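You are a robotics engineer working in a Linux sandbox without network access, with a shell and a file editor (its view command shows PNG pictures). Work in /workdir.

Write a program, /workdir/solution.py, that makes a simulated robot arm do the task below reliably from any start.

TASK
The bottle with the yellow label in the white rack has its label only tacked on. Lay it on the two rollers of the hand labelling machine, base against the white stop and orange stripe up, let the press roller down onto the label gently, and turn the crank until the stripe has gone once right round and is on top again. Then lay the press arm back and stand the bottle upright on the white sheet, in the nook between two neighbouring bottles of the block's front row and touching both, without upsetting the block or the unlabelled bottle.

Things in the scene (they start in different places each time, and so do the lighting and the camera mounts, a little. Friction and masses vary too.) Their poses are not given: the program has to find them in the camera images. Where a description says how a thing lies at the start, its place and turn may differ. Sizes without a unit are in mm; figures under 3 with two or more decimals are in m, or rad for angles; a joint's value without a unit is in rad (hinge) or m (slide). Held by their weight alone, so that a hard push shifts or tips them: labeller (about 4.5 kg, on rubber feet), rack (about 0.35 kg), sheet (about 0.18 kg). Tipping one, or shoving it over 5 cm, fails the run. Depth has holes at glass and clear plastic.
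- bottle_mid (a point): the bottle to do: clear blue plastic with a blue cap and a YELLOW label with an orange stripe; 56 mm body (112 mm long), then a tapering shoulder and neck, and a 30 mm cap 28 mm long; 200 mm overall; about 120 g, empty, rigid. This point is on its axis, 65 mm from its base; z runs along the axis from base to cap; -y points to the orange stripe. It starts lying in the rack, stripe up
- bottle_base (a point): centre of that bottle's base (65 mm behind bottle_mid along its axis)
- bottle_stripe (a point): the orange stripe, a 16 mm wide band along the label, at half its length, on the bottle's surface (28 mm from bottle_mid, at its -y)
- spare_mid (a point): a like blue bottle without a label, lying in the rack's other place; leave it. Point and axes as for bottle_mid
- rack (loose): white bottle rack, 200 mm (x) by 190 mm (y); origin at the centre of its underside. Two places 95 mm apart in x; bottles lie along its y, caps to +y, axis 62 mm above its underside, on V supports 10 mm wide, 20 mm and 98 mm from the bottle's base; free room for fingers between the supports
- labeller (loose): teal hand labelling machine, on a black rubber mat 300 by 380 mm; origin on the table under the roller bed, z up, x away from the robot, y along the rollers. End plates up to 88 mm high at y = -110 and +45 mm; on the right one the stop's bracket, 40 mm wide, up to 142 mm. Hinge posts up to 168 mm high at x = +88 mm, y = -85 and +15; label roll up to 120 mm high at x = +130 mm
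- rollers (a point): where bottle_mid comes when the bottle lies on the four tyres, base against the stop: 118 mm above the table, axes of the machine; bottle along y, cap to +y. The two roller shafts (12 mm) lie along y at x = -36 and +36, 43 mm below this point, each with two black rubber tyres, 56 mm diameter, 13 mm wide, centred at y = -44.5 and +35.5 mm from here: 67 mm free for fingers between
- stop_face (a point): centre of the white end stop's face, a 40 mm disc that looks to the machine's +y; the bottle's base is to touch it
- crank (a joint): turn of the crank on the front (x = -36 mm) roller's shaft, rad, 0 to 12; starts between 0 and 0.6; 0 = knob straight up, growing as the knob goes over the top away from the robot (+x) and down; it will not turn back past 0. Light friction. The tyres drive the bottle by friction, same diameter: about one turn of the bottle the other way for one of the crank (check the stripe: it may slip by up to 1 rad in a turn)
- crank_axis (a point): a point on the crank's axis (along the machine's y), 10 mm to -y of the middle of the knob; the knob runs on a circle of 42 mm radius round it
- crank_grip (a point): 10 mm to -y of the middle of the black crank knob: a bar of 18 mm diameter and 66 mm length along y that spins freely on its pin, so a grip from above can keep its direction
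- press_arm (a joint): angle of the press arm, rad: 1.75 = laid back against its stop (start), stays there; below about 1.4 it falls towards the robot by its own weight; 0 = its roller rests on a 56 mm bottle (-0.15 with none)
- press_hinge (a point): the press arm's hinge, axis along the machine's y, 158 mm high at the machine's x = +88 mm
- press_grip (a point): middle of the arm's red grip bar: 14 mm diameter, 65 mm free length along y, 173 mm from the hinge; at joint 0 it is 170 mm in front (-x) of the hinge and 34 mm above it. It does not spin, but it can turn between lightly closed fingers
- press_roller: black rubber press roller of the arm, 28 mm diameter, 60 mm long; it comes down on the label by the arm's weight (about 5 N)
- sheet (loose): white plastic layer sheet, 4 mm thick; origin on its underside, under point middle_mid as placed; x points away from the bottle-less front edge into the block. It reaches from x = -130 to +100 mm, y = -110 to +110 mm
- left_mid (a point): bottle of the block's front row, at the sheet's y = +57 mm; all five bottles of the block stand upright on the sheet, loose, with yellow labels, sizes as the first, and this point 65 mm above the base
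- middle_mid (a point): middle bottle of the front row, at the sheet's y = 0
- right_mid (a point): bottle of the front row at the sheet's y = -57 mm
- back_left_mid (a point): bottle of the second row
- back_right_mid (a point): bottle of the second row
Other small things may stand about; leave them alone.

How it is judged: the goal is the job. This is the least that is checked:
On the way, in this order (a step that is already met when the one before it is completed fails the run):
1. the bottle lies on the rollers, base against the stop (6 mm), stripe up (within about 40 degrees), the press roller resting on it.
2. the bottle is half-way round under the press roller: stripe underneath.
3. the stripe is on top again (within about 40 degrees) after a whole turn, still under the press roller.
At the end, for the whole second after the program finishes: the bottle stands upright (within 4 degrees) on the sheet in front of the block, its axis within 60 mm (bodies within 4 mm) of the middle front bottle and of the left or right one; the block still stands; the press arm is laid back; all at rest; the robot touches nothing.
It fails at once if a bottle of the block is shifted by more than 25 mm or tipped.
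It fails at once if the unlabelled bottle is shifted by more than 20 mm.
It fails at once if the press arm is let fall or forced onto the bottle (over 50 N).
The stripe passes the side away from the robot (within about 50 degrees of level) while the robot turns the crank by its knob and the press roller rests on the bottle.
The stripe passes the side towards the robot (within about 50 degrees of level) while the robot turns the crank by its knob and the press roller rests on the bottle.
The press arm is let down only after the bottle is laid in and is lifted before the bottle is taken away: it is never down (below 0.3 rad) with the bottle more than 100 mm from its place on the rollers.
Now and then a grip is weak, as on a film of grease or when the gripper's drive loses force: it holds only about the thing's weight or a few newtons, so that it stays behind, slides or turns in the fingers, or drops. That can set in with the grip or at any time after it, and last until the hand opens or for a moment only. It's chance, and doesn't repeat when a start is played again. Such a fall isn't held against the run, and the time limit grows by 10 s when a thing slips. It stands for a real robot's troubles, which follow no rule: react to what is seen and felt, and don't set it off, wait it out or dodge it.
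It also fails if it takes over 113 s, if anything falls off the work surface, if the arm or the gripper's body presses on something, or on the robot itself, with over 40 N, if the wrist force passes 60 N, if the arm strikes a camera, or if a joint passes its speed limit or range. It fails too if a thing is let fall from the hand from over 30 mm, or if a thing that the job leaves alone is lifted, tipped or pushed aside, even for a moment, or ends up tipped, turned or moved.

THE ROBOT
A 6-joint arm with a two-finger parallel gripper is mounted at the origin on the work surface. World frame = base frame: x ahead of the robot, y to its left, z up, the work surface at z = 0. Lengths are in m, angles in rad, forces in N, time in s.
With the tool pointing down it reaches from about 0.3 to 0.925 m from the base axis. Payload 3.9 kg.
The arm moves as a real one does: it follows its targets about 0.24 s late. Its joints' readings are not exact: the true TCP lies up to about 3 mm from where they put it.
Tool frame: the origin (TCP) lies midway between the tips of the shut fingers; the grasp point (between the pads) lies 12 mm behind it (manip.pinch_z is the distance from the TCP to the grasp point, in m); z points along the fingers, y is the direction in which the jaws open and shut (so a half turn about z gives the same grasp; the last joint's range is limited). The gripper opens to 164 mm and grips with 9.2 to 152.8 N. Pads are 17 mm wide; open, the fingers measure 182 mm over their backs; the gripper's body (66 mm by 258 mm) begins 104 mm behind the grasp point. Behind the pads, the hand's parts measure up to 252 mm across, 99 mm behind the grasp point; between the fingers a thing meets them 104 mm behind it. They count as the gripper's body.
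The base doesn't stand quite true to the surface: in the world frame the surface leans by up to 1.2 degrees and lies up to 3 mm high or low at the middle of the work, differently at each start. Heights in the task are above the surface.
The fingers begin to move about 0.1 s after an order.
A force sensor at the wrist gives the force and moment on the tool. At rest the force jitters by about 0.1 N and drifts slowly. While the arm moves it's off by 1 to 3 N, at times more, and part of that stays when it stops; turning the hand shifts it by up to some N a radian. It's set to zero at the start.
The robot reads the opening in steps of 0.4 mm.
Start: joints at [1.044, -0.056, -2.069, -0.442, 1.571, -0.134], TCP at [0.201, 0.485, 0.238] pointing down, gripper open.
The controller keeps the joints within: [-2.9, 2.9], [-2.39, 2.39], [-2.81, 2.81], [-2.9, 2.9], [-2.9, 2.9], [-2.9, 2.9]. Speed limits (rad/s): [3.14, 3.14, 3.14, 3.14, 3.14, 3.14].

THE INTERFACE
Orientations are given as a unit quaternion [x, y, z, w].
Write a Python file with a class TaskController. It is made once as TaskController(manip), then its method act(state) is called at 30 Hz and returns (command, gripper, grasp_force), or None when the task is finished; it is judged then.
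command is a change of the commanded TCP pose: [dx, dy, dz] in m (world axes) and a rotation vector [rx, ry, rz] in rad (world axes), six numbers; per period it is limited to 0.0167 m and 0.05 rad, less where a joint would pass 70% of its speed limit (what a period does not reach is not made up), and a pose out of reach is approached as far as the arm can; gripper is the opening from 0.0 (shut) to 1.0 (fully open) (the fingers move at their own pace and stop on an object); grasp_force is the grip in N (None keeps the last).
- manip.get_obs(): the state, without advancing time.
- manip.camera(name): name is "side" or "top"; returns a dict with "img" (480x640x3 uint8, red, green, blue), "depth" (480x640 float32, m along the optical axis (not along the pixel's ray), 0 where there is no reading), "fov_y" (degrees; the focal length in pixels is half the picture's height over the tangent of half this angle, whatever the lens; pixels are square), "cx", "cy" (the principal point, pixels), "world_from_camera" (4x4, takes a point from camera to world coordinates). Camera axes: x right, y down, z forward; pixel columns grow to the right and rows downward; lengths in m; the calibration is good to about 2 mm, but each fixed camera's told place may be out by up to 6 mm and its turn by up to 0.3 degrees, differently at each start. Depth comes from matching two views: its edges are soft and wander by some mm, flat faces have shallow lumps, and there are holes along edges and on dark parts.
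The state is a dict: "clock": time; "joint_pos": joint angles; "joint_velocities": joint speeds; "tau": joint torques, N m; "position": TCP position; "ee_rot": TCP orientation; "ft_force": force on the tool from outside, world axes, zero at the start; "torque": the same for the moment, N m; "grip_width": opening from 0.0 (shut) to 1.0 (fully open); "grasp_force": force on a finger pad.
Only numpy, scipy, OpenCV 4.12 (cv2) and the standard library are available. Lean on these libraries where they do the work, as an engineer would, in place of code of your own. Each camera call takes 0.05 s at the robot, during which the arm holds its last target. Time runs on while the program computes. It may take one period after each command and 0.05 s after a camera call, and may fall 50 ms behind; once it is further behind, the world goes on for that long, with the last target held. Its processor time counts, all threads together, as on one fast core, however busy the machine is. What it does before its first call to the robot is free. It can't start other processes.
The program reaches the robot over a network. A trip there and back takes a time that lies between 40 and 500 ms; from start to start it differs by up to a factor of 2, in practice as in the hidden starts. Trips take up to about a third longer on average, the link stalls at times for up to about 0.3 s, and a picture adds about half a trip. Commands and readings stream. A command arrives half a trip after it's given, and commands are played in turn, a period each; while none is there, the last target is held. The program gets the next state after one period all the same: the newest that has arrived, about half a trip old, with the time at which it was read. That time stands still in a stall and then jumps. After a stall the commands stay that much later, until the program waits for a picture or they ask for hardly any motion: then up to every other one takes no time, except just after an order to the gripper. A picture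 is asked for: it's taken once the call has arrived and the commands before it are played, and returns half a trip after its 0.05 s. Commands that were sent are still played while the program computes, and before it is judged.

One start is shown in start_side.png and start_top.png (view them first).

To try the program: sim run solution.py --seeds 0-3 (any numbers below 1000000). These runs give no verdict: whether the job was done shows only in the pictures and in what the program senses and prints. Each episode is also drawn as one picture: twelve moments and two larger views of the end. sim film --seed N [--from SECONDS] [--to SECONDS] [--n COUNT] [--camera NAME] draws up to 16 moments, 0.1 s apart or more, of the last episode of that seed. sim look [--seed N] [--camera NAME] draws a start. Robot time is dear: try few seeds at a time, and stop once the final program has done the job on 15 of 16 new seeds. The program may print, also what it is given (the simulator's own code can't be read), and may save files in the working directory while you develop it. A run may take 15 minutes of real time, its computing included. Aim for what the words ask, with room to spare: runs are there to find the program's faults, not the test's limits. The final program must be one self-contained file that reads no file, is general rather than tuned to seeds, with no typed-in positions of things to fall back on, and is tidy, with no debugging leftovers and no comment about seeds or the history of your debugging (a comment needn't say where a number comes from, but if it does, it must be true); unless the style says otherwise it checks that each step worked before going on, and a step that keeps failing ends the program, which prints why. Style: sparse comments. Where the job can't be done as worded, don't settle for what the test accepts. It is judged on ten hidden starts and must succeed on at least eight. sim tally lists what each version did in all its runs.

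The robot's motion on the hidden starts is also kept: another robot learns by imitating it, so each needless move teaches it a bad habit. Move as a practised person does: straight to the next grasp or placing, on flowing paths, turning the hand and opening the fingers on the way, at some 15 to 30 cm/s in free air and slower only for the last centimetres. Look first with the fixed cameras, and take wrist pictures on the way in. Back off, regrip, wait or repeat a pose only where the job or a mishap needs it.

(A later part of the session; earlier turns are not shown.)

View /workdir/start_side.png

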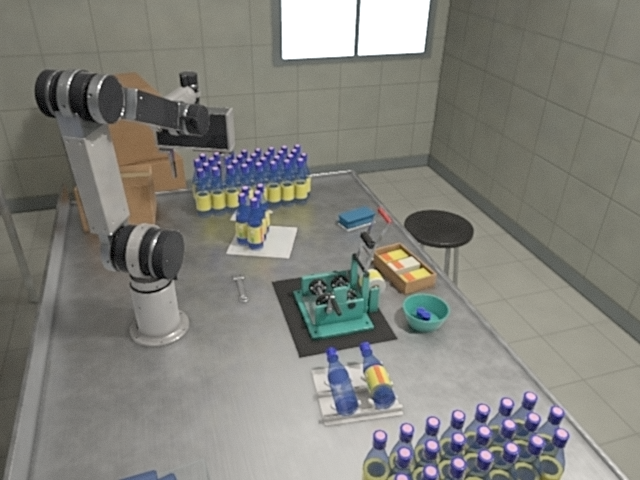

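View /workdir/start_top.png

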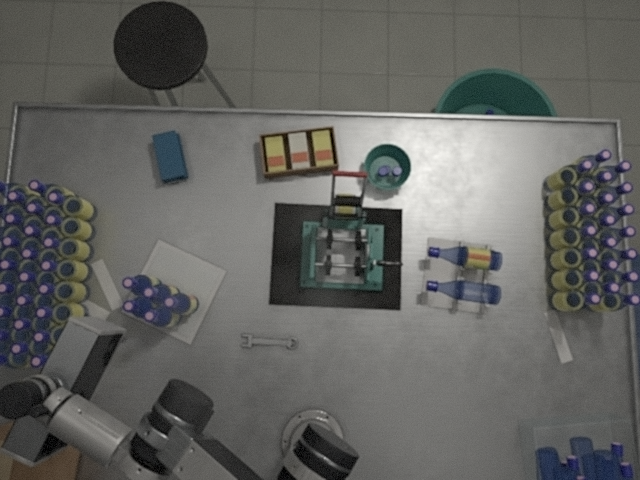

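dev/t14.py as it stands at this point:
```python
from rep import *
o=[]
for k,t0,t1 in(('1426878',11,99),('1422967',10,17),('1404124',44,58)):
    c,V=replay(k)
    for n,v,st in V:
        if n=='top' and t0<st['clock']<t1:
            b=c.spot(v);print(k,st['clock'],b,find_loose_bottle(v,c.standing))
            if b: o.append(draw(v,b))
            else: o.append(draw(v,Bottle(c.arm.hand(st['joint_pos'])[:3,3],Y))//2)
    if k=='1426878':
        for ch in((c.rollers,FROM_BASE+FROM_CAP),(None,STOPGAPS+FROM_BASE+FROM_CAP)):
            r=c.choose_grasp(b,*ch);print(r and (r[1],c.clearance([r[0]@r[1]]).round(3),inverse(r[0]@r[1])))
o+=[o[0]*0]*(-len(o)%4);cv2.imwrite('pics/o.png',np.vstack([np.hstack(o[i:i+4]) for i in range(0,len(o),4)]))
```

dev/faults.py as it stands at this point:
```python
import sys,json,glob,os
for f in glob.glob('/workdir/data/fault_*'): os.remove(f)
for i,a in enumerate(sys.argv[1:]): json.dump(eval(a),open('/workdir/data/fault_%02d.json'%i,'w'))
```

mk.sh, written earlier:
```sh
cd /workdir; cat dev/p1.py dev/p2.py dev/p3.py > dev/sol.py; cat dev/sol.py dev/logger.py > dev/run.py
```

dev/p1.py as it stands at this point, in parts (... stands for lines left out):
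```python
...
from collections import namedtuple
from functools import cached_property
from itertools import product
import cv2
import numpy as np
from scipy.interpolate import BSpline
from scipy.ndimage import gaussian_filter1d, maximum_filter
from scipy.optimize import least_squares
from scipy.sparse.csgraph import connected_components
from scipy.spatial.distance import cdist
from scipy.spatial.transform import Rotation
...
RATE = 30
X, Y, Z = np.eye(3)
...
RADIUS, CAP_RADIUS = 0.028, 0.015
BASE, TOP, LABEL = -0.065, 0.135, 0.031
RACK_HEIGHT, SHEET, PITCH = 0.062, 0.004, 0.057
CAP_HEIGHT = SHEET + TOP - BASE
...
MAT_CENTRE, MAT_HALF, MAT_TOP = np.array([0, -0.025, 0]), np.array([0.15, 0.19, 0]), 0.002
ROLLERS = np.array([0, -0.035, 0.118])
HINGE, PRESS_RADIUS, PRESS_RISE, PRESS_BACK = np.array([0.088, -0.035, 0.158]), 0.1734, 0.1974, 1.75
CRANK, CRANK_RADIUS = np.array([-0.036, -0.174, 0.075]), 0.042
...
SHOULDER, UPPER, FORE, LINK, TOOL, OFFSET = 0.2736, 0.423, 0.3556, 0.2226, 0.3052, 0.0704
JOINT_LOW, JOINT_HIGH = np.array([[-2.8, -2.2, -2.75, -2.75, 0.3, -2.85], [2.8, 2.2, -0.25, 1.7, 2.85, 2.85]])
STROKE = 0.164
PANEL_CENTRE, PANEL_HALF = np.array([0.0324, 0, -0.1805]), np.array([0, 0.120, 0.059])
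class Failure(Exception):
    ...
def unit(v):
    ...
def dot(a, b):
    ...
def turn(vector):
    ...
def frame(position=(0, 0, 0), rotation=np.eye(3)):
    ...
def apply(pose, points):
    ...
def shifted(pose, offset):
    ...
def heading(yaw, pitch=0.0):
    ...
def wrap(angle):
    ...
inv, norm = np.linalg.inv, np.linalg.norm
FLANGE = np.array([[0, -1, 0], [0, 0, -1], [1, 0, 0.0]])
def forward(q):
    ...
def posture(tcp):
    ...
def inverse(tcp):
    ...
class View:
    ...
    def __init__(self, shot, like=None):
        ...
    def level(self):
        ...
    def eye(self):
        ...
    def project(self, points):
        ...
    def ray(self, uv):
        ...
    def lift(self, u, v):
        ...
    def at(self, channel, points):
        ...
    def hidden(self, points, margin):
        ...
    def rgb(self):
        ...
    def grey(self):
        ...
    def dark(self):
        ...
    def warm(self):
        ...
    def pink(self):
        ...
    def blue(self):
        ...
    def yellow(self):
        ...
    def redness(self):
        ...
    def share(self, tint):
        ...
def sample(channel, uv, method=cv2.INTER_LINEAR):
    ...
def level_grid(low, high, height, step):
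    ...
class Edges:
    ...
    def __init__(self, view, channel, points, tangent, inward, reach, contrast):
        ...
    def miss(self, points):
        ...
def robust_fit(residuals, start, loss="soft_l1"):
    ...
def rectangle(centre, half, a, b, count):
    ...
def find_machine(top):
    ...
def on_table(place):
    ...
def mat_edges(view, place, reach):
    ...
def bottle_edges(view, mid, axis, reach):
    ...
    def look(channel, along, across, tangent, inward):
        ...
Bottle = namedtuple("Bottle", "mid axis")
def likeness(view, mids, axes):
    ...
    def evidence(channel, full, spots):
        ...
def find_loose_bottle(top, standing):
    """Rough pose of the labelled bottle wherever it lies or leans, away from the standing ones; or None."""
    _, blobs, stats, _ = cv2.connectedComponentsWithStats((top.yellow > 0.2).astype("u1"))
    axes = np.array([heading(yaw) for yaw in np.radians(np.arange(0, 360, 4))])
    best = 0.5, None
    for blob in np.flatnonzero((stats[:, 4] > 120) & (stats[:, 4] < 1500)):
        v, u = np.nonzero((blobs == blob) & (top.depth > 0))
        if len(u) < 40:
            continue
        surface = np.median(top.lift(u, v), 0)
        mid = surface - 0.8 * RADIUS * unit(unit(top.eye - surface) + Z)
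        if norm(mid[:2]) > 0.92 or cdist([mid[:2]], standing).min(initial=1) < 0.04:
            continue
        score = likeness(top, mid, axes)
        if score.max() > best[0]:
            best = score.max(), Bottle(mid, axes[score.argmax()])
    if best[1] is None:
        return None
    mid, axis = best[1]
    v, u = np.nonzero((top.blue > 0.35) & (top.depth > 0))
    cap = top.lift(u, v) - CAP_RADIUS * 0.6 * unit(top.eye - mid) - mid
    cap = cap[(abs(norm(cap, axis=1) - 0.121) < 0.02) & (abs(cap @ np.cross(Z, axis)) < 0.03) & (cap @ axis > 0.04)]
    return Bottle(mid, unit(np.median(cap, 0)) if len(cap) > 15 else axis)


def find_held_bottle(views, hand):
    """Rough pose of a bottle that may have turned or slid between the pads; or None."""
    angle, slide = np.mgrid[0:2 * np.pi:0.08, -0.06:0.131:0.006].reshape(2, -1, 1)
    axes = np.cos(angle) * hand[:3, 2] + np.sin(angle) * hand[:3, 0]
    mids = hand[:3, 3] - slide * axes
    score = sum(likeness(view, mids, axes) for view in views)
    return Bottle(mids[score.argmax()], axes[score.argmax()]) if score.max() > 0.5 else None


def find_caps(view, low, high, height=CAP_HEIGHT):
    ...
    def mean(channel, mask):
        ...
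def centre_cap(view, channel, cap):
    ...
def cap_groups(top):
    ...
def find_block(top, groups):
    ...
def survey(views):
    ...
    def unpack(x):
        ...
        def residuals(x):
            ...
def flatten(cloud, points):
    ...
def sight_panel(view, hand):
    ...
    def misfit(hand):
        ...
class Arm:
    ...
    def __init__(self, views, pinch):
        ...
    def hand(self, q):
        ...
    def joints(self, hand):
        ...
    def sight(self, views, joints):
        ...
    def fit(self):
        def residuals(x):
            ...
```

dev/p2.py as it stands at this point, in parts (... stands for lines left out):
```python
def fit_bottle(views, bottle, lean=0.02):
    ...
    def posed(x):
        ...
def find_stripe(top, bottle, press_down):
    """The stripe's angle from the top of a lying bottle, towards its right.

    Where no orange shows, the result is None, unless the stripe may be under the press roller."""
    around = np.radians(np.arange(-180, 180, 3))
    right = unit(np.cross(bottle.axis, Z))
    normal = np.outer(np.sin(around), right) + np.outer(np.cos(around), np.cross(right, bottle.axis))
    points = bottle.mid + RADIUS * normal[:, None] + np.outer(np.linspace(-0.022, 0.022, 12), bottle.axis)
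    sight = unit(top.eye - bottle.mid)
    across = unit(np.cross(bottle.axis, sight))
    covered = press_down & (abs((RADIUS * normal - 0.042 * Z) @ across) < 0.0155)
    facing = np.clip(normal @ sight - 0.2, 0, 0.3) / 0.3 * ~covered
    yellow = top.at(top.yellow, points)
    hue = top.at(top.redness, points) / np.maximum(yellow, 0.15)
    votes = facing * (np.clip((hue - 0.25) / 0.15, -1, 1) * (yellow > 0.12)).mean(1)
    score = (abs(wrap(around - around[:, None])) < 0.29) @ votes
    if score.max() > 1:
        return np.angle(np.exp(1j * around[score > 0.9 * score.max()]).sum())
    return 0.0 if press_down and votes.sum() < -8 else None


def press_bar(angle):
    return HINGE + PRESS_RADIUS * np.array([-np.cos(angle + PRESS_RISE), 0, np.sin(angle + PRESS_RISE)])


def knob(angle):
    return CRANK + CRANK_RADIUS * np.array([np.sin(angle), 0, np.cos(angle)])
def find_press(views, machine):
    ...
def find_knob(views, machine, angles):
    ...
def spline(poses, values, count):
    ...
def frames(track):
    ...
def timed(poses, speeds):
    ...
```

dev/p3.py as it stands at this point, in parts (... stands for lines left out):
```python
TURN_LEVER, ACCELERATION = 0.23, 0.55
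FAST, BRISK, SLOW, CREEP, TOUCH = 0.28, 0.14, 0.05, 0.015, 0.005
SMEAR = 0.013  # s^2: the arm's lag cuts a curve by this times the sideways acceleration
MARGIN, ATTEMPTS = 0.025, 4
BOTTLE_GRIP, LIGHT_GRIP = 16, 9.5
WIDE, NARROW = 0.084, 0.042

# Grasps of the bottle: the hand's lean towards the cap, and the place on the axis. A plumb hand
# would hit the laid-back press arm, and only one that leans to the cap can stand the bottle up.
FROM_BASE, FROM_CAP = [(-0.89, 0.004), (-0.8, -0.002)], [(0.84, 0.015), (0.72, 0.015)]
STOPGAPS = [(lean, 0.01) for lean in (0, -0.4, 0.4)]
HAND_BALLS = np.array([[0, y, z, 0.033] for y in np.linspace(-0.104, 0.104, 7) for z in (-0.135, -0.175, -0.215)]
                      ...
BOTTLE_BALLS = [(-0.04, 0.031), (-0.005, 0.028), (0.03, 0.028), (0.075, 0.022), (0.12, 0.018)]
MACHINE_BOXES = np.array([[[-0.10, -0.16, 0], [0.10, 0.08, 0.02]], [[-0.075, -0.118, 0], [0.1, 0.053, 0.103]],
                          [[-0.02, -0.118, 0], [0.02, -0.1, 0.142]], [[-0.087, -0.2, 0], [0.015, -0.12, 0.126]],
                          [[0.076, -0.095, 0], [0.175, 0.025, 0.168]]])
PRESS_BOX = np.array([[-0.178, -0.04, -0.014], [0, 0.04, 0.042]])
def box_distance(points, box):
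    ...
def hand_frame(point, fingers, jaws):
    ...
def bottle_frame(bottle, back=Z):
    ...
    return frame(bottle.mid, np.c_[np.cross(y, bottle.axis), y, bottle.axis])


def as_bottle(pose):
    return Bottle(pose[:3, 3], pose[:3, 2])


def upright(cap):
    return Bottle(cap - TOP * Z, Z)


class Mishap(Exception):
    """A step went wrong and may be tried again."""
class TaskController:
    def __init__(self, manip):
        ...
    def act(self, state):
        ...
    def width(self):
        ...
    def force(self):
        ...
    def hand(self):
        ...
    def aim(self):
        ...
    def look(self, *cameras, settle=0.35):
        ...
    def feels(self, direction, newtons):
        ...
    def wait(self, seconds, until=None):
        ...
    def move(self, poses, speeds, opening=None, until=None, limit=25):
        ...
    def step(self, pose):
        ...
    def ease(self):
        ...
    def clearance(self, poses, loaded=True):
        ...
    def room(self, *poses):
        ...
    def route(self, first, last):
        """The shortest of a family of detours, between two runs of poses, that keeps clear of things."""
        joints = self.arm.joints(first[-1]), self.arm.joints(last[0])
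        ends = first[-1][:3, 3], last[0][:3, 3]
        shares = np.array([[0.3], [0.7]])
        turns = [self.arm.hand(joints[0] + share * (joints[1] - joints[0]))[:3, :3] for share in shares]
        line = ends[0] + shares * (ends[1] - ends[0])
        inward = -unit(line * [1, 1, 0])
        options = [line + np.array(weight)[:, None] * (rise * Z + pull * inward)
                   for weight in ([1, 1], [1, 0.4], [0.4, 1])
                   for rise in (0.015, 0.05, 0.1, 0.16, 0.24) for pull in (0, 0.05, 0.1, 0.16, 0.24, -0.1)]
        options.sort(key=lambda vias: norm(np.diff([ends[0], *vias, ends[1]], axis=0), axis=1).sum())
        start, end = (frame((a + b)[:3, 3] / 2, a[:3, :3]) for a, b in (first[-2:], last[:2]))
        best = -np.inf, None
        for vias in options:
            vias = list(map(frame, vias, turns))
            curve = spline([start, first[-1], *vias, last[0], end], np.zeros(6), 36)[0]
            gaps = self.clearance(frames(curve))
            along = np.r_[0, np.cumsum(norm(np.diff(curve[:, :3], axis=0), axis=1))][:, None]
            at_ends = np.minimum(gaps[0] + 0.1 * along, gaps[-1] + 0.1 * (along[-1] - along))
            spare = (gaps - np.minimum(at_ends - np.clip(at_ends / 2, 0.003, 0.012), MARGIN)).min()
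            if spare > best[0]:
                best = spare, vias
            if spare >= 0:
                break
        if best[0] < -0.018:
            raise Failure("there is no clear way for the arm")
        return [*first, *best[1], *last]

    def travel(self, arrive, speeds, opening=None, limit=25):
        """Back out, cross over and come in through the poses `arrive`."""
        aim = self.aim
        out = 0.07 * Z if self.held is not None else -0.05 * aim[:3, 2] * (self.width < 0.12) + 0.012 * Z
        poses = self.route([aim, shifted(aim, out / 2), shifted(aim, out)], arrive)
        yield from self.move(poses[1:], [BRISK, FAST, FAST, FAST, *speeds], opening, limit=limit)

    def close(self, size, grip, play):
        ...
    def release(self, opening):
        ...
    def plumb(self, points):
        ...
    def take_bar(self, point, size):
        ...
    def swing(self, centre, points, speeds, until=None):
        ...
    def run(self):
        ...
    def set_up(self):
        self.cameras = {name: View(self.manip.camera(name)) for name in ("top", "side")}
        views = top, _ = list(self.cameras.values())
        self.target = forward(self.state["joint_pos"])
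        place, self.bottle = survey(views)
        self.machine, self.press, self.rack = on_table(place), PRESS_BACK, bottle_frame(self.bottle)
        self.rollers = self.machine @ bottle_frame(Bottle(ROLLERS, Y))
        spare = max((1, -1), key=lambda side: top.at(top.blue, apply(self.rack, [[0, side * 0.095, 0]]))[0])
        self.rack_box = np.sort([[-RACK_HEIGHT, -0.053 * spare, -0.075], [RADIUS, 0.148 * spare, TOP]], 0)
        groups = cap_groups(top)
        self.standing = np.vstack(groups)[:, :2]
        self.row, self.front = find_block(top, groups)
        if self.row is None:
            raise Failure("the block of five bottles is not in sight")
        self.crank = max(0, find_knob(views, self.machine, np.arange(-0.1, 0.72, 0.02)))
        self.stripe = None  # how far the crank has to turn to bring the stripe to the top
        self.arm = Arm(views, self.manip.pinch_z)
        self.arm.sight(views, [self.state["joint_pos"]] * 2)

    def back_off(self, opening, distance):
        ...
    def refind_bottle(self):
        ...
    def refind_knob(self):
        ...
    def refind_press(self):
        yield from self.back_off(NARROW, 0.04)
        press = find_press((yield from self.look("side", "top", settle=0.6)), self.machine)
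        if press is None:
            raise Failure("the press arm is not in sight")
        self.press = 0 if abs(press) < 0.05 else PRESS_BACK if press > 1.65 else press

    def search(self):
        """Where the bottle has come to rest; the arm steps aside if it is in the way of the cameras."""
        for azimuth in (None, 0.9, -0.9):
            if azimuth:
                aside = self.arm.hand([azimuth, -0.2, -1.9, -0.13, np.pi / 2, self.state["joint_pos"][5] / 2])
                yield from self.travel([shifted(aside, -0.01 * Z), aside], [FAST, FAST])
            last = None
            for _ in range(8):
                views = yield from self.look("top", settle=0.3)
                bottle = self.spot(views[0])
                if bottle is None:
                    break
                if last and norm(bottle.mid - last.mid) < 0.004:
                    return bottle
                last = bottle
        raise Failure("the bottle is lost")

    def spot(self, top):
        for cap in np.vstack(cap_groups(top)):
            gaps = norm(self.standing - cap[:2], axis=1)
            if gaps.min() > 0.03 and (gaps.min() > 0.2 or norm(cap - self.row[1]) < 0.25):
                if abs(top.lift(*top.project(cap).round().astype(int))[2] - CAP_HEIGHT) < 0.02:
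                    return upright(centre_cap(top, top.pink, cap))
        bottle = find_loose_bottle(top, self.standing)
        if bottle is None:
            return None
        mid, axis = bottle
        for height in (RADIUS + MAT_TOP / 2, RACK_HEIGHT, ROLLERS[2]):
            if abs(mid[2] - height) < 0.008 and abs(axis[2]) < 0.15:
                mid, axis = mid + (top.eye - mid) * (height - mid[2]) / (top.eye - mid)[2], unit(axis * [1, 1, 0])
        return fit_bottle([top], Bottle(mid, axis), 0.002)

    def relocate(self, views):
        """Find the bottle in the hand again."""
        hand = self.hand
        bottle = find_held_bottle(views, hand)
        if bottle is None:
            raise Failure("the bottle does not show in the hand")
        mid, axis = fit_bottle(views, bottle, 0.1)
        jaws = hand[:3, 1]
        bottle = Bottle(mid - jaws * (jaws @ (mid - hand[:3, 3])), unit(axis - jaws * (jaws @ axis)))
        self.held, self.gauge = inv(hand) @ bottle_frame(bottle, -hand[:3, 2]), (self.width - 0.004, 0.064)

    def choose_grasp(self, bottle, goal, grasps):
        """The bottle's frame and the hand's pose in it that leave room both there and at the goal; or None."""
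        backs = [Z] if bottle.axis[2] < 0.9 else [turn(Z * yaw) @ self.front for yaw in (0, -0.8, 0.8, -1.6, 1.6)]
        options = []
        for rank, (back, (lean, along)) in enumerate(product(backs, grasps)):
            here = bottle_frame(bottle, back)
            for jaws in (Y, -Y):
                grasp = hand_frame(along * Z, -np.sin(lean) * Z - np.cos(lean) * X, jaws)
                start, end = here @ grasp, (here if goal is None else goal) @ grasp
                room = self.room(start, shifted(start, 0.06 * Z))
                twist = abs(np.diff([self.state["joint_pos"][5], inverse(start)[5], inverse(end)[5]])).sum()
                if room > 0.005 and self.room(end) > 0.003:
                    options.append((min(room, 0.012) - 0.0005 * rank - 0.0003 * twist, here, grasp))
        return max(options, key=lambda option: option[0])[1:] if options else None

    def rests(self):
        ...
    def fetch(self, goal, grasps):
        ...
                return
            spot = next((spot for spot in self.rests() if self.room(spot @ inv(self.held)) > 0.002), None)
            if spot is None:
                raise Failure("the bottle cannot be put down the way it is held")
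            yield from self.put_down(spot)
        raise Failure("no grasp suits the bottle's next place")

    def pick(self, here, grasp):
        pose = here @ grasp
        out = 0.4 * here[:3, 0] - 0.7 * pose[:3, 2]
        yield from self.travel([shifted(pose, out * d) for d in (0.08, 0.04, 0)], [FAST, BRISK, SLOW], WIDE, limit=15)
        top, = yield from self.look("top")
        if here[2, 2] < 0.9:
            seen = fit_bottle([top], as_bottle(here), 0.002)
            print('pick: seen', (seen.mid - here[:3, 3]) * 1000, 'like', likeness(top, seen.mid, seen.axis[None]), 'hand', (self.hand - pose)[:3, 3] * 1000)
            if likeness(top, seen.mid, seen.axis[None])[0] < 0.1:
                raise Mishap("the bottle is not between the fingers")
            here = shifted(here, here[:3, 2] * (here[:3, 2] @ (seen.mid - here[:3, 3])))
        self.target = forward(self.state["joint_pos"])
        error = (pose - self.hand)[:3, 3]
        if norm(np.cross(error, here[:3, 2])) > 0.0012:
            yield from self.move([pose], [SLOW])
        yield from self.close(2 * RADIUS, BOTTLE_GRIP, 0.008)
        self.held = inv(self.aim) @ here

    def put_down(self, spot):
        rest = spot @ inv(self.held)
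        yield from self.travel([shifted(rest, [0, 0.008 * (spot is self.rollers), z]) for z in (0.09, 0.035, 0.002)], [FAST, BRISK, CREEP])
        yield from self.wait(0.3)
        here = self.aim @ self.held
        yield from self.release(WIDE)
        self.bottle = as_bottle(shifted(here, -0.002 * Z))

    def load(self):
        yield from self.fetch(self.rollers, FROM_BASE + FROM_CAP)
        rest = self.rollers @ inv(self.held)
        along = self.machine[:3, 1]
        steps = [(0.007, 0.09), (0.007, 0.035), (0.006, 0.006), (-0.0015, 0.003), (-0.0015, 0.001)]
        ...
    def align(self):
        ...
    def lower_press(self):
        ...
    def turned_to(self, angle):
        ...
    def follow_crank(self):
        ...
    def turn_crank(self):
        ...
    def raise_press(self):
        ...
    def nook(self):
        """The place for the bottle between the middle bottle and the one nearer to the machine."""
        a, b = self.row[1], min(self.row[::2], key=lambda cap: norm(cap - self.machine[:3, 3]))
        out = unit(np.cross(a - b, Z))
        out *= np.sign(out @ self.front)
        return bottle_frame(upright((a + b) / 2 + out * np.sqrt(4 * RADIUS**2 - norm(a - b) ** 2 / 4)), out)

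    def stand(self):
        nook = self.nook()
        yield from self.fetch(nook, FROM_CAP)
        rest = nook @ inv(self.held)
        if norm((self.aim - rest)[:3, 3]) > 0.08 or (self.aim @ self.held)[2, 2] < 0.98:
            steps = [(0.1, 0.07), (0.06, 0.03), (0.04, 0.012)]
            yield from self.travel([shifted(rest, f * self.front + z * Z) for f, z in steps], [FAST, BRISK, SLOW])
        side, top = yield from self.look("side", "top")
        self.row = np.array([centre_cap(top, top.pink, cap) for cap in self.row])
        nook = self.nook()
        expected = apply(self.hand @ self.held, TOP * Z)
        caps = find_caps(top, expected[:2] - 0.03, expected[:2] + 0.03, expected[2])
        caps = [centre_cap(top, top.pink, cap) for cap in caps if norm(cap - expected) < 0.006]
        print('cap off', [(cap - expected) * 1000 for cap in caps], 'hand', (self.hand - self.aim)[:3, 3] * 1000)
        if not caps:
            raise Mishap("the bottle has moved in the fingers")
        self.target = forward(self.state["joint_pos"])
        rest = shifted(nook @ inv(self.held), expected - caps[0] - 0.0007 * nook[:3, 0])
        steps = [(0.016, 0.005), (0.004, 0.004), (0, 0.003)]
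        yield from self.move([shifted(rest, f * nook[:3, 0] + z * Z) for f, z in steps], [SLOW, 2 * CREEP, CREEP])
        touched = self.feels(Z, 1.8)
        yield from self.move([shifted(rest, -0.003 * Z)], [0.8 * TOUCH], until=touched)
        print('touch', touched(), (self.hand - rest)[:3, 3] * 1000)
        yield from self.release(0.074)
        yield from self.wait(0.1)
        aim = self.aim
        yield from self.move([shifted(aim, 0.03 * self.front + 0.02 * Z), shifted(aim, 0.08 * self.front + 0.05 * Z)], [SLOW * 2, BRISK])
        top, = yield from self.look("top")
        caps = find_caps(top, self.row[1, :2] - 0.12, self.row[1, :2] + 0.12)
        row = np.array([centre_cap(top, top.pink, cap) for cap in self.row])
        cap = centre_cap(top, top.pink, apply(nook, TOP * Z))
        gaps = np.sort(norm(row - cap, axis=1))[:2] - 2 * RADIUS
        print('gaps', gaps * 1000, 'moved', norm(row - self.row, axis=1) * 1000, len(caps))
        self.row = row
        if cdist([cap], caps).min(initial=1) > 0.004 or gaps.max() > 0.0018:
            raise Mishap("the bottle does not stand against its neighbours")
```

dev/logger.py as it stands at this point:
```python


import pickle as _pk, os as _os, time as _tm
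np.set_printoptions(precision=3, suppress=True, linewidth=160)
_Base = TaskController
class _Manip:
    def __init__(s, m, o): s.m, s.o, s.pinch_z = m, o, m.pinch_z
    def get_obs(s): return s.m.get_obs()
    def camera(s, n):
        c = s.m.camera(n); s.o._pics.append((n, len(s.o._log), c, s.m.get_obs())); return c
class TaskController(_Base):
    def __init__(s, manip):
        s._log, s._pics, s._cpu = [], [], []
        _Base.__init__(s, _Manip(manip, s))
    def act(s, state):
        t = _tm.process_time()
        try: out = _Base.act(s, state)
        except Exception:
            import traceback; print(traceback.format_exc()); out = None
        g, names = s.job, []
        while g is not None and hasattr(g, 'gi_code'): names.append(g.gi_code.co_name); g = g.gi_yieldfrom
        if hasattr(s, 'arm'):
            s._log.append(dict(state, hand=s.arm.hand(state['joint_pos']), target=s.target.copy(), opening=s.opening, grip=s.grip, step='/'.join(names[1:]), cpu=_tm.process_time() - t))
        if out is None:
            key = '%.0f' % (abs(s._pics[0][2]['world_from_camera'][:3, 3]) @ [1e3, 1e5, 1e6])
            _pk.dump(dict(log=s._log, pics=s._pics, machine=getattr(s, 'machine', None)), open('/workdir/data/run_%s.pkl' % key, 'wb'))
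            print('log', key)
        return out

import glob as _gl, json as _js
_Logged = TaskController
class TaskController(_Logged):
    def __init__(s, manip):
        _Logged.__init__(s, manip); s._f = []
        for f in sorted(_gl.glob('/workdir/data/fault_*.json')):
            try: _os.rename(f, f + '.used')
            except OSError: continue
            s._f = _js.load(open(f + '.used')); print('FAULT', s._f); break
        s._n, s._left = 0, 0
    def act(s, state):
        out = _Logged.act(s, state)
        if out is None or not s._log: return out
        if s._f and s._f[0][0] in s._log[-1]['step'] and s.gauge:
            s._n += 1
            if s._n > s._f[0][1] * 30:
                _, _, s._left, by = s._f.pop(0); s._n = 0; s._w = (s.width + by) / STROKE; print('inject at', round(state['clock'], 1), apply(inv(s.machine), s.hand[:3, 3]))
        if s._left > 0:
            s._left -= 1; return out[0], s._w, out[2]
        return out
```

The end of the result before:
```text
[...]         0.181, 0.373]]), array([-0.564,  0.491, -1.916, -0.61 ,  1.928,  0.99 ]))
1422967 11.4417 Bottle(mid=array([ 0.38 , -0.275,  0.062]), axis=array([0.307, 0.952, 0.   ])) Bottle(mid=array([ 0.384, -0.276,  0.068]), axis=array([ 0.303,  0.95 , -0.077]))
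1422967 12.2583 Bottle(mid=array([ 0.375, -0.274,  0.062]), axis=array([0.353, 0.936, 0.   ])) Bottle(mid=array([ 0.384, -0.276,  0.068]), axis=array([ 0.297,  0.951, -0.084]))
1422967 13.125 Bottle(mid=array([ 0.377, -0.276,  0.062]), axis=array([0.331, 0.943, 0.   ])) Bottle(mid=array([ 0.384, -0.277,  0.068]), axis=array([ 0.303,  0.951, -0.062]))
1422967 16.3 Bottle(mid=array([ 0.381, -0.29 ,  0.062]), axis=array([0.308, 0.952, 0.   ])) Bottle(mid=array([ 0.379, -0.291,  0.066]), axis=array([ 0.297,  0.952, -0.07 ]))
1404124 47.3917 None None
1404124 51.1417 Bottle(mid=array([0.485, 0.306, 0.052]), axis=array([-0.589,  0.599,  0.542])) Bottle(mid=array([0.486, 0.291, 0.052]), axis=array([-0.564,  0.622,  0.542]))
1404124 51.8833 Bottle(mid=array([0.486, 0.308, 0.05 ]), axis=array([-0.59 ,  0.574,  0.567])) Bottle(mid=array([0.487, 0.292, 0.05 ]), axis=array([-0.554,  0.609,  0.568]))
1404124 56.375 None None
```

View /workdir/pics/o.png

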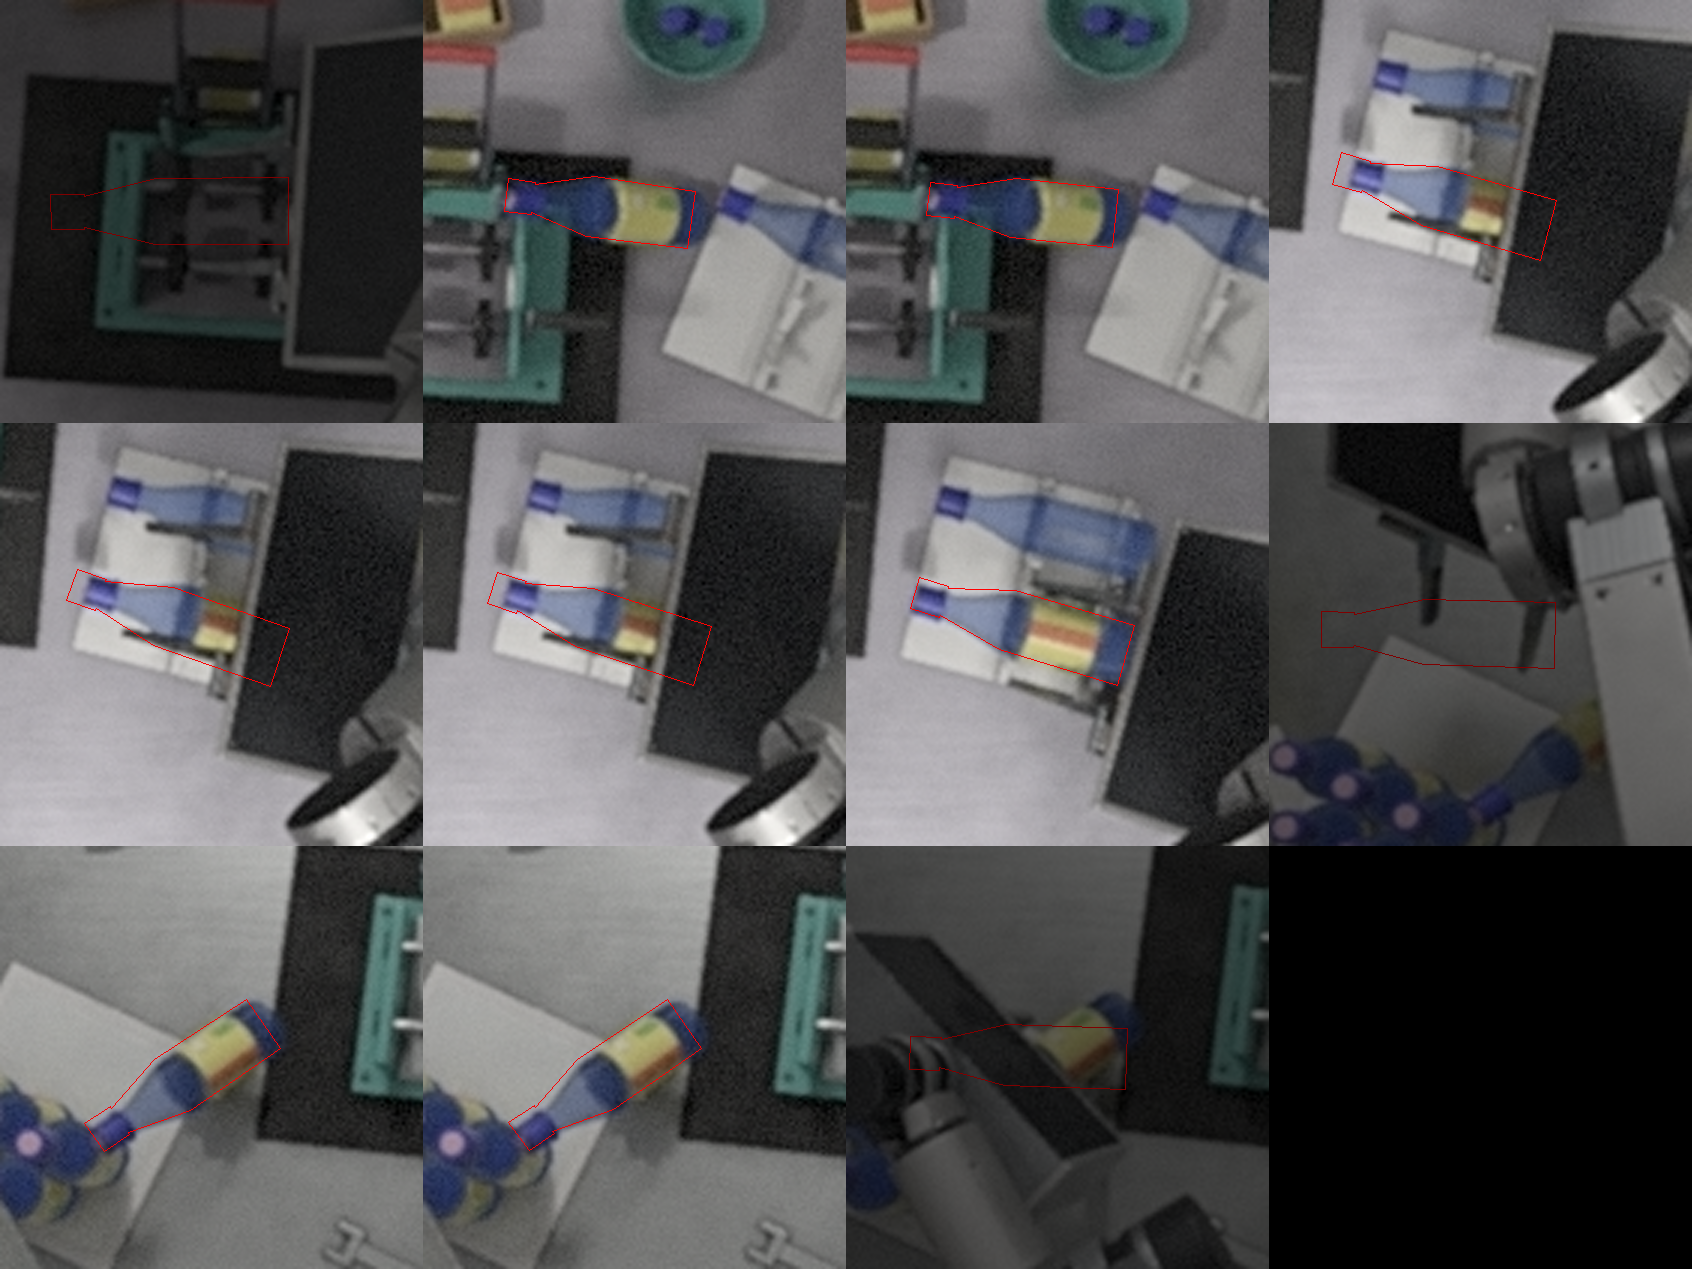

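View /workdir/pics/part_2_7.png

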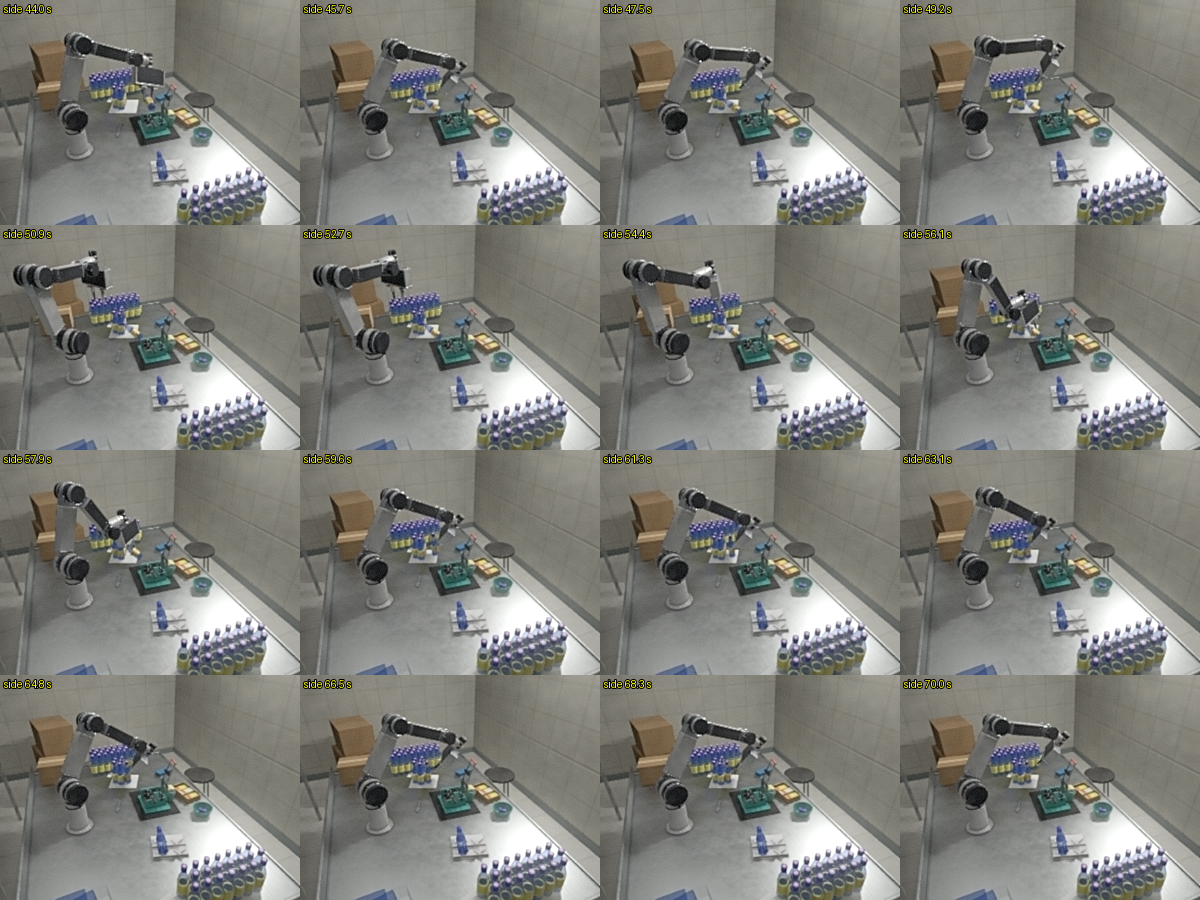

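```bash
cd /workdir; python3 - <<'E'
s=open('dev/p1.py').read()
a=s.index("    v, u = np.nonzero((top.blue > 0.35)");b=s.index("def find_held_bottle")
s=s[:a]+'''    cap = top.lift(*np.nonzero((top.blue > 0.35) & (top.depth > 0))[::-1]) - 0.7 * CAP_RADIUS * Z - mid
    cap = cap[(abs(norm(cap, axis=1) - 0.115) < 0.03) & (abs(cap @ np.cross(Z, axis)) < 0.03) & (cap @ axis > 0.04)]
    if len(cap) < 15:
        return Bottle(mid, axis)
    cap = np.r_[np.median(cap[:, :2], 0), np.percentile(cap[:, 2], 70)]
    return Bottle(mid + cap - 0.121 * unit(cap), unit(cap))


'''+s[b:]
open('dev/p1.py','w').write(s)

s=open('dev/p2.py').read()
a=s.index("    covered = press_down");b=s.index("def press_bar")
s=s[:a]+'''    offset, facing = RADIUS * normal @ across, np.maximum(normal @ sight, 0)
    facing[press_down & (abs(offset - 0.042 * across[2]) < 0.014)] = 0
    blur = np.exp(-0.5 * ((offset - offset[:, None]) / 0.0055) ** 2) * facing
    expected = blur @ (abs(wrap(around - around[:, None])) < 0.29) / (blur.sum(1, keepdims=True) + 1e-9)
    yellow = top.at(top.yellow, points).mean(1)
    orange = np.clip((top.at(top.redness, points).mean(1) / np.maximum(yellow, 0.15) - 0.05) / 0.85, 0, 1)
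    weight = facing * (yellow > 0.12)
    gain = weight @ (orange[:, None] ** 2 - (orange[:, None] - expected) ** 2)
    if gain.max() > 0.25:
        return around[gain.argmax()]
    return 0.0 if press_down and weight.sum() > 8 else None


'''+s[b:]
open('dev/p2.py','w').write(s)

s=open('dev/p3.py').read()
a=s.index("        shares = np.array([[0.3], [0.7]])");b=s.index("        start, end = (frame((a + b)")
s=s[:a]+'''        options = []
        for shares in ((0.3, 0.7), (0.03, 0.97)):
            turns = [self.arm.hand(joints[0] + share * (joints[1] - joints[0]))[:3, :3] for share in shares]
            line = ends[0] + np.outer(shares, ends[1] - ends[0])
            detours = [line + np.array(weight)[:, None] * (rise * Z - pull * unit(line * [1, 1, 0]))
                       for weight, rise, pull in product(([1, 1], [1, 0.4], [0.4, 1]), (0.015, 0.05, 0.1, 0.16, 0.26),
                                                         (0, 0.05, 0.1, 0.16, 0.24, -0.1))]
            detours.sort(key=lambda vias: norm(np.diff([ends[0], *vias, ends[1]], axis=0), axis=1).sum())
            options += [(vias, turns) for vias in detours]
'''+s[b:]
s=s.replace("for vias in options:\n            vias = list","for vias, turns in options:\n            vias = list")
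s=s.replace("        out = 0.07 * Z if self.held is not None else -0.05 * aim[:3, 2] * (self.width < 0.12) + 0.012 * Z\n","""        if self.held is not None:
            out = 0.07 * Z + 0.012 * (aim @ self.held)[:3, 2]
        else:
            out = 0.012 * Z - 0.05 * aim[:3, 2] * (self.width < 0.12)
""")
s=s.replace("ATTEMPTS = 0.025, 4","ATTEMPTS = 0.025, 5").replace('raise Failure("the bottle does not show in the hand")','raise Mishap("the bottle does not show in the hand")')
s=s.replace('''        self.row, self.front = find_block(top, groups)
        if self.row is None:
            raise Failure("the block of five bottles is not in sight")
''','''        self.row, self.front = find_block(top, groups)
''')
a=s.index("    def search");b=s.index("    def relocate")
s=s[:a]+'''    def search(self):
        """Where the bottle has come to rest; the arm steps aside if it is in the way of the cameras."""
        here = self.state["joint_pos"][0]
        for swing in (0, -np.copysign(0.8, here), np.copysign(0.7, here)):
            if swing:
                aside = self.arm.hand([here + swing, -0.1, -1.95, -0.28, np.pi / 2, self.state["joint_pos"][5] / 2])
                yield from self.travel([shifted(aside, -0.01 * Z), aside], [FAST, FAST])
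            last = None
            for _ in range(8):
                top, = yield from self.look("top", settle=0.2)
                bottle = self.spot(top)
                if bottle is None:
                    break
                if last and norm(bottle.mid - last.mid) < 0.005:
                    if 0 < abs(bottle.axis[2]) < 0.9:
                        bottle = fit_bottle([top, *(yield from self.look("side", settle=0))], bottle, 0.04)
                    return bottle
                last = bottle
        raise Failure("the bottle is lost")

    def spot(self, top):
        for cap in np.vstack(cap_groups(top)):
            gap = norm(self.standing - cap[:2], axis=1).min()
            if gap > 0.03 and (gap > 0.2 or norm(cap - self.row[1]) < 0.25) \\
                    and abs(top.lift(*top.project(cap).round().astype(int))[2] - CAP_HEIGHT) < 0.02:
                return upright(centre_cap(top, top.pink, cap))
        bottle = find_loose_bottle(top, self.standing)
        if bottle is None:
            return None
        mid, axis = bottle
        for height in (RADIUS + MAT_TOP / 2, RACK_HEIGHT, ROLLERS[2]):
            if abs(mid[2] - height) < 0.008 and abs(axis[2]) < 0.1:
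                mid = mid + (top.eye - mid) * (height - mid[2]) / (top.eye - mid)[2]
                return level(fit_bottle([top], Bottle(mid, unit(axis * [1, 1, 0])), 0.002))
        return fit_bottle([top], bottle, 0.002)

'''+s[b:]
s=s.replace("def upright(cap):","def level(bottle):\n    return Bottle(bottle.mid, unit(bottle.axis * [1, 1, 0]))\n\n\ndef upright(cap):")
s=s.replace("room = self.room(start, shifted(start, 0.06 * Z))","room = self.room(*approach(here, grasp))").replace("if room > 0.005 and","if room > 0.007 and")
s=s.replace("def level(bottle):",'''def approach(here, grasp):
    """The poses through which the hand comes in to a bottle."""
    pose = here @ grasp
    return [shifted(pose, (0.4 * here[:3, 0] - 0.7 * pose[:3, 2]) * distance) for distance in (0.08, 0.04, 0)]


def level(bottle):''')
a=s.index("    def pick(");b=s.index("    def put_down")
s=s[:a]+'''    def pick(self, here, grasp):
        yield from self.travel(approach(here, grasp), [FAST, BRISK, SLOW], WIDE, limit=15)
        yield from self.wait(0.15)
        if norm((here - self.rollers)[:3, 3]) < 0.004:
            self.opening, self.grip = 0.0, BOTTLE_GRIP  # the arm's error is known here: close while looking
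        top, = yield from self.look("top", settle=0.2)
        if self.row is None:
            self.row, self.front = find_block(top, cap_groups(top))
            if self.row is None:
                raise Failure("the block of five bottles is not in sight")
        if here[2, 2] < 0.9:
            seen = fit_bottle([top], as_bottle(here), 0.002)
            match, off = likeness(top, seen.mid, seen.axis[None])[0], seen.mid - here[:3, 3]
            print('pick: seen', off * 1000, 'like', match, 'hand', (self.hand - here @ grasp)[:3, 3] * 1000)
            if match < -0.1:
                raise Mishap("the bottle is not between the fingers")
            if match > 0.5:
                here = shifted(here, off if match > 0.8 and norm(off) > 0.004 else here[:3, 2] * (here[:3, 2] @ off))
        if self.opening:
            self.target = forward(self.state["joint_pos"])
            if norm(apply(inv(here), self.hand[:3, 3] - (here @ grasp)[:3, 3] + here[:3, 3]) / [1.5, 1, 2.5]) > 0.001:
                yield from self.move([here @ grasp], [SLOW])
        yield from self.close(2 * RADIUS, BOTTLE_GRIP, 0.008)
        self.held = inv(self.aim) @ here

'''+s[b:]
s=s.replace("norm(apply(inv(here), self.hand[:3, 3] - (here @ grasp)[:3, 3] + here[:3, 3]) / [1.5, 1, 2.5]) > 0.001","norm((inv(here) @ self.hand - grasp)[:3, 3] / [0.0015, 0.001, 0.0025]) > 1")
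a=s.index("    def stand(self)")
s=s[:a]+'''    def see_row(self, top):
        """Bring the front row's places up to date; returns the other caps near it."""
        caps = find_caps(top, self.row[1, :2] - 0.12, self.row[1, :2] + 0.12)
        for i, cap in enumerate(self.row):
            if cdist([cap], caps).min(initial=1) < 0.012:
                self.row[i] = centre_cap(top, top.pink, caps[cdist([cap], caps).argmin()])
            elif not top.hidden(cap[None], 0.05)[0]:
                raise Failure("the block has been upset")
        return caps

    def seated(self):
        gaps = np.sort(norm(self.row - (self.bottle.mid + TOP * Z), axis=1))[:2] - 2 * RADIUS
        print('gaps', gaps * 1000)
        return self.held is None and self.bottle.axis[2] == 1 and gaps.max() < 0.0018

    def stand(self):
        if self.seated():
            return
        nook = self.nook()
        yield from self.fetch(nook, FROM_CAP)
        rest = nook @ inv(self.held)
        if norm((self.aim - rest)[:3, 3]) > 0.08 or norm((self.aim - rest)[:3, :3]) > 0.1:
            steps = [(0.1, 0.07), (0.06, 0.03), (0.04, 0.012)]
            yield from self.travel([shifted(rest, f * self.front + z * Z) for f, z in steps], [FAST, BRISK, SLOW])
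        top, = yield from self.look("top")
        self.see_row(top)
        nook = self.nook()
        cap = expected = apply(self.hand @ self.held, TOP * Z)
        if not top.hidden(expected + np.outer([-0.012, 0, 0.012], Y), 0.05).any():
            caps = find_caps(top, expected[:2] - 0.03, expected[:2] + 0.03, expected[2])
            print('cap off', (caps - expected) * 1000, 'hand', (self.hand - self.aim)[:3, 3] * 1000)
            if cdist([expected], caps).min(initial=1) > 0.007:
                raise Mishap("the bottle has moved in the fingers")
            cap = centre_cap(top, top.pink, caps[cdist([expected], caps).argmin()])
        self.target = forward(self.state["joint_pos"])
        rest = shifted(nook @ inv(self.held), 0.9 * (expected - cap) - 0.0006 * nook[:3, 0])
        out = min(0.04, norm((self.aim - rest)[:2, 3])) * nook[:3, 0]
        steps = [(0.4, 0.005), (0.1, 0.004), (0, 0.003)]
        yield from self.move([shifted(rest, f * out + z * Z) for f, z in steps], [SLOW, 2 * CREEP, CREEP])
        touched = self.feels(Z, 1.8)
        yield from self.move([shifted(rest, -0.004 * Z)], [0.8 * TOUCH], until=touched)
        print('touch', touched(), (self.hand - rest)[:3, 3] * 1000)
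        yield from self.release(0.074)
        yield from self.wait(0.1)
        yield from self.move([shifted(self.aim, f * self.front + z * Z) for f, z in ((0.03, 0.02), (0.08, 0.05))], [2 * SLOW, BRISK])
        top, = yield from self.look("top")
        before = self.row.copy()
        caps, goal = self.see_row(top), apply(nook, TOP * Z)
        print('moved', norm(before - self.row, axis=1) * 1000)
        if cdist([goal], caps).min(initial=1) > 0.02:
            raise Mishap("the bottle does not stand in the nook")
        self.bottle = upright(centre_cap(top, top.pink, caps[cdist([goal], caps).argmin()]))
        if not self.seated():
            raise Mishap("the bottle does not touch both neighbours")
'''
open('dev/p3.py','w').write(s)
s=open('dev/logger.py').read()
s=s.replace("    def act(s, state):\n        out = _Logged.act","""    def pick(s, here, grasp):
        s._picks = getattr(s, '_picks', 0) + 1
        if s._f and s._f[0][:2] == ['turn', s._picks]:
            _, _, ang, slide = s._f.pop(0); print('inject turn', ang, slide)
            g = frame(grasp[:3, 3] + Z * slide, turn(Y * ang) @ grasp[:3, :3])
            yield from _Logged.pick(s, here, g); s.held = inv(grasp)
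        else: yield from _Logged.pick(s, here, grasp)
    def lower_press(s):
        yield from _Logged.lower_press(s)
        if s._f and s._f[0][0] == 'short': s.stripe -= s._f.pop(0)[1]
    def set_up(s):
        _Logged.set_up(s)
    def act(s, state):
        out = _Logged.act""")
open('dev/logger.py','w').write(s)
E
sh dev/mk.sh; OPENBLAS_NUM_THREADS=1 python3 dev/t14.py | grep -E "^14" | cut -c1-120; python3 dev/faults.py "[['short',.75],['turn',2,.4,0]]" "[['turn',1,-.45,0]]" "[['short',.5],['turn',2,-.5,0]]" "[['load/travel',1.2,8,.004]]"; sim run dev/run.py --seeds 8-11
```

```text
1426878 13.025 None None
1426878 17.925 Bottle(mid=array([ 0.594, -0.175,  0.051]), axis=array([0.031, 0.895, 0.445])) Bottle(mid=array([ 0.589, 
1426878 18.7417 Bottle(mid=array([ 0.594, -0.175,  0.051]), axis=array([0.032, 0.9  , 0.436])) Bottle(mid=array([ 0.588,
1422967 11.4417 Bottle(mid=array([ 0.379, -0.292,  0.062]), axis=array([ 0.28,  0.96, -0.  ])) Bottle(mid=array([ 0.38 ,
1422967 12.2583 Bottle(mid=array([ 0.378, -0.292,  0.062]), axis=array([ 0.284,  0.959, -0.   ])) Bottle(mid=array([ 0.3
1422967 13.125 Bottle(mid=array([ 0.38 , -0.293,  0.062]), axis=array([0.281, 0.96 , 0.   ])) Bottle(mid=array([ 0.38 , 
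1422967 16.3 Bottle(mid=array([ 0.38 , -0.29 ,  0.062]), axis=array([ 0.277,  0.961, -0.   ])) Bottle(mid=array([ 0.379,
1404124 47.3917 None None
1404124 51.1417 Bottle(mid=array([0.485, 0.305, 0.056]), axis=array([-0.588,  0.595,  0.548])) Bottle(mid=array([0.483, 
1404124 51.8833 Bottle(mid=array([0.484, 0.305, 0.055]), axis=array([-0.578,  0.584,  0.569])) Bottle(mid=array([0.482, 
1404124 56.375 None None
seed 8: ran (55.63 s, 1.44 s of it while the program computed)
  peaks (forces smoothed over 0.04 s; joint_speed as a share of its limit): {'wrist_N': 23.55, 'joint_speed': 0.25}
  printed:
    FAULT [['short', 0.75], ['turn', 2, 0.4, 0]]
    pick: seen [-0.332  0.975  0.   ] like 1.0 hand [-2.537 -7.293  3.563]
    laid [-0.69  -0.262 -0.   ] [-0.004  1.    -0.   ] like [0.96] hand [-0.751  0.098  1.495]
    stripe 0.0
    touch True [ 0.     0.001 -0.001]
    press 0.010000000000000175
    inject at 28.4 [-0.007 -0.174  0.041]
    stripe 0.8901179185171081 crank 5.8531853071795865 axial [0.368 0.21  0.   ]
    stripe 0.0 crank 6.743303225696694 axial [1.046 0.43  0.   ]
    push 3.4604167800853967
    press 1.7500000000000018
    gaps [331.151 375.129]
    pick: seen [ 1.28 -0.05  0.  ] like 0.6515155 hand [0.132 0.49  0.068]
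    cap off [[-1.5  0.   0. ]] hand [ 0.037  0.433 -0.434]
    touch True [-0.086  0.094 -1.222]
    moved [0.278 0.6   0.074]
    gaps [-0.053  0.251]
    done
    log 1428718
seed 9: ran (56.18 s, 1.51 s of it while the program computed)
  peaks (forces smoothed over 0.04 s; joint_speed as a share of its limit): {'wrist_N': 17.44, 'joint_speed': 0.24}
  printed:
    FAULT [['turn', 1, -0.45, 0]]
    inject turn -0.45 0
    pick: seen [ 1.88   0.644 -0.   ] like 0.8585093 hand [-1.278  0.573  0.257]
    laid [-0.095  3.151  0.   ] [-0.011  1.    -0.   ] like [0.96] hand [-1.674 -1.312  1.158]
    laid [-1.168  0.797 -0.   ] [-0.007  1.    -0.   ] like [0.96] hand [-1.36  -5.469  4.278]
    stripe 0.2617993877991494
    touch True [0.001 0.    0.001]
    press -0.009999999999999842
    stripe 0.0 crank 6.644984694978735 axial [-0.798  0.826 -0.   ]
    push 8.514206122435787
    press 1.7500000000000018
    gaps [314.948 357.766]
    pick: seen [-0.033 -0.301 -0.   ] like 0.61766917 hand [-0.566  0.426  0.487]
    cap off [[-1.5  0.   0. ]] hand [-0.01   0.023 -0.046]
    touch True [-0.165  0.098 -2.117]
    moved [0.418 0.283 0.073]
    gaps [-0.381  0.042]
    done
    log 1411773
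seed 10: ran (71.16 s, 1.69 s of it while the program computed)
  peaks (forces smoothed over 0.04 s; joint_speed as a share of its limit): {'wrist_N': 23.56, 'joint_speed': 0.6}
  printed:
    FAULT [['short', 0.5], ['turn', 2, -0.5, 0]]
    pick: seen [ 0.551 -0.835  0.   ] like 0.44745046 hand [-1.639  1.98   0.73 ]
    laid [-0.243  3.932 -0.   ] [0.01 1.   0.  ] like [0.656] hand [-2.393 -3.575  0.759]
    laid [-0.564  0.103 -0.   ] [-0.014  1.    -0.   ] like [0.574] hand [-3.534 -9.117  3.185]
    stripe 0.05235987755982989
    touch True [-0.001 -0.    -0.004]
    press 0.010000000000000175
    inject at 32.2 [ 0.    -0.175  0.049]
    stripe 0.6283185307179586 crank 5.835545184739416 axial [0.188 0.443 0.   ]
    stripe 0.0 crank 6.463863715457375 axial [0.244 1.291 0.   ]
    push -18.04430542915442
    raise_press: something is in the way
    push -19.13949891466469
    raise_press: something is in the way
    push -18.824014804591876
    raise_press: something is in the way
    push -20.09729773253987
    raise_press: something is in the way
    push -18.588703892293
    raise_press: something is in the way
    stopped: raise_press keeps failing
    log 1420301
seed 11: stopped at 20.99 s: the force at the wrist passed 60 N (20.99 s, 1.71 s of it while the program computed)
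  peaks (forces smoothed over 0.04 s; joint_speed as a share of its limit): {'wrist_N': 60.26, 'joint_speed': 0.24}
  printed:
    FAULT [['load/travel', 1.2, 8, 0.004]]
    pick: seen [-1.121 -0.035 -0.   ] like 0.99870926 hand [ 1.194 -3.154  2.844]
    inject at 10.1 [-0.047 -0.398  0.126]
    load: the grip slipped
seed 8 drawn, picture: /workdir/pics/film_28_8.png
seed 9 drawn, picture: /workdir/pics/film_28_9.png
seed 10 drawn, picture: /workdir/pics/film_28_10.png
seed 11 drawn, picture: /workdir/pics/film_28_11.png
4 run
```

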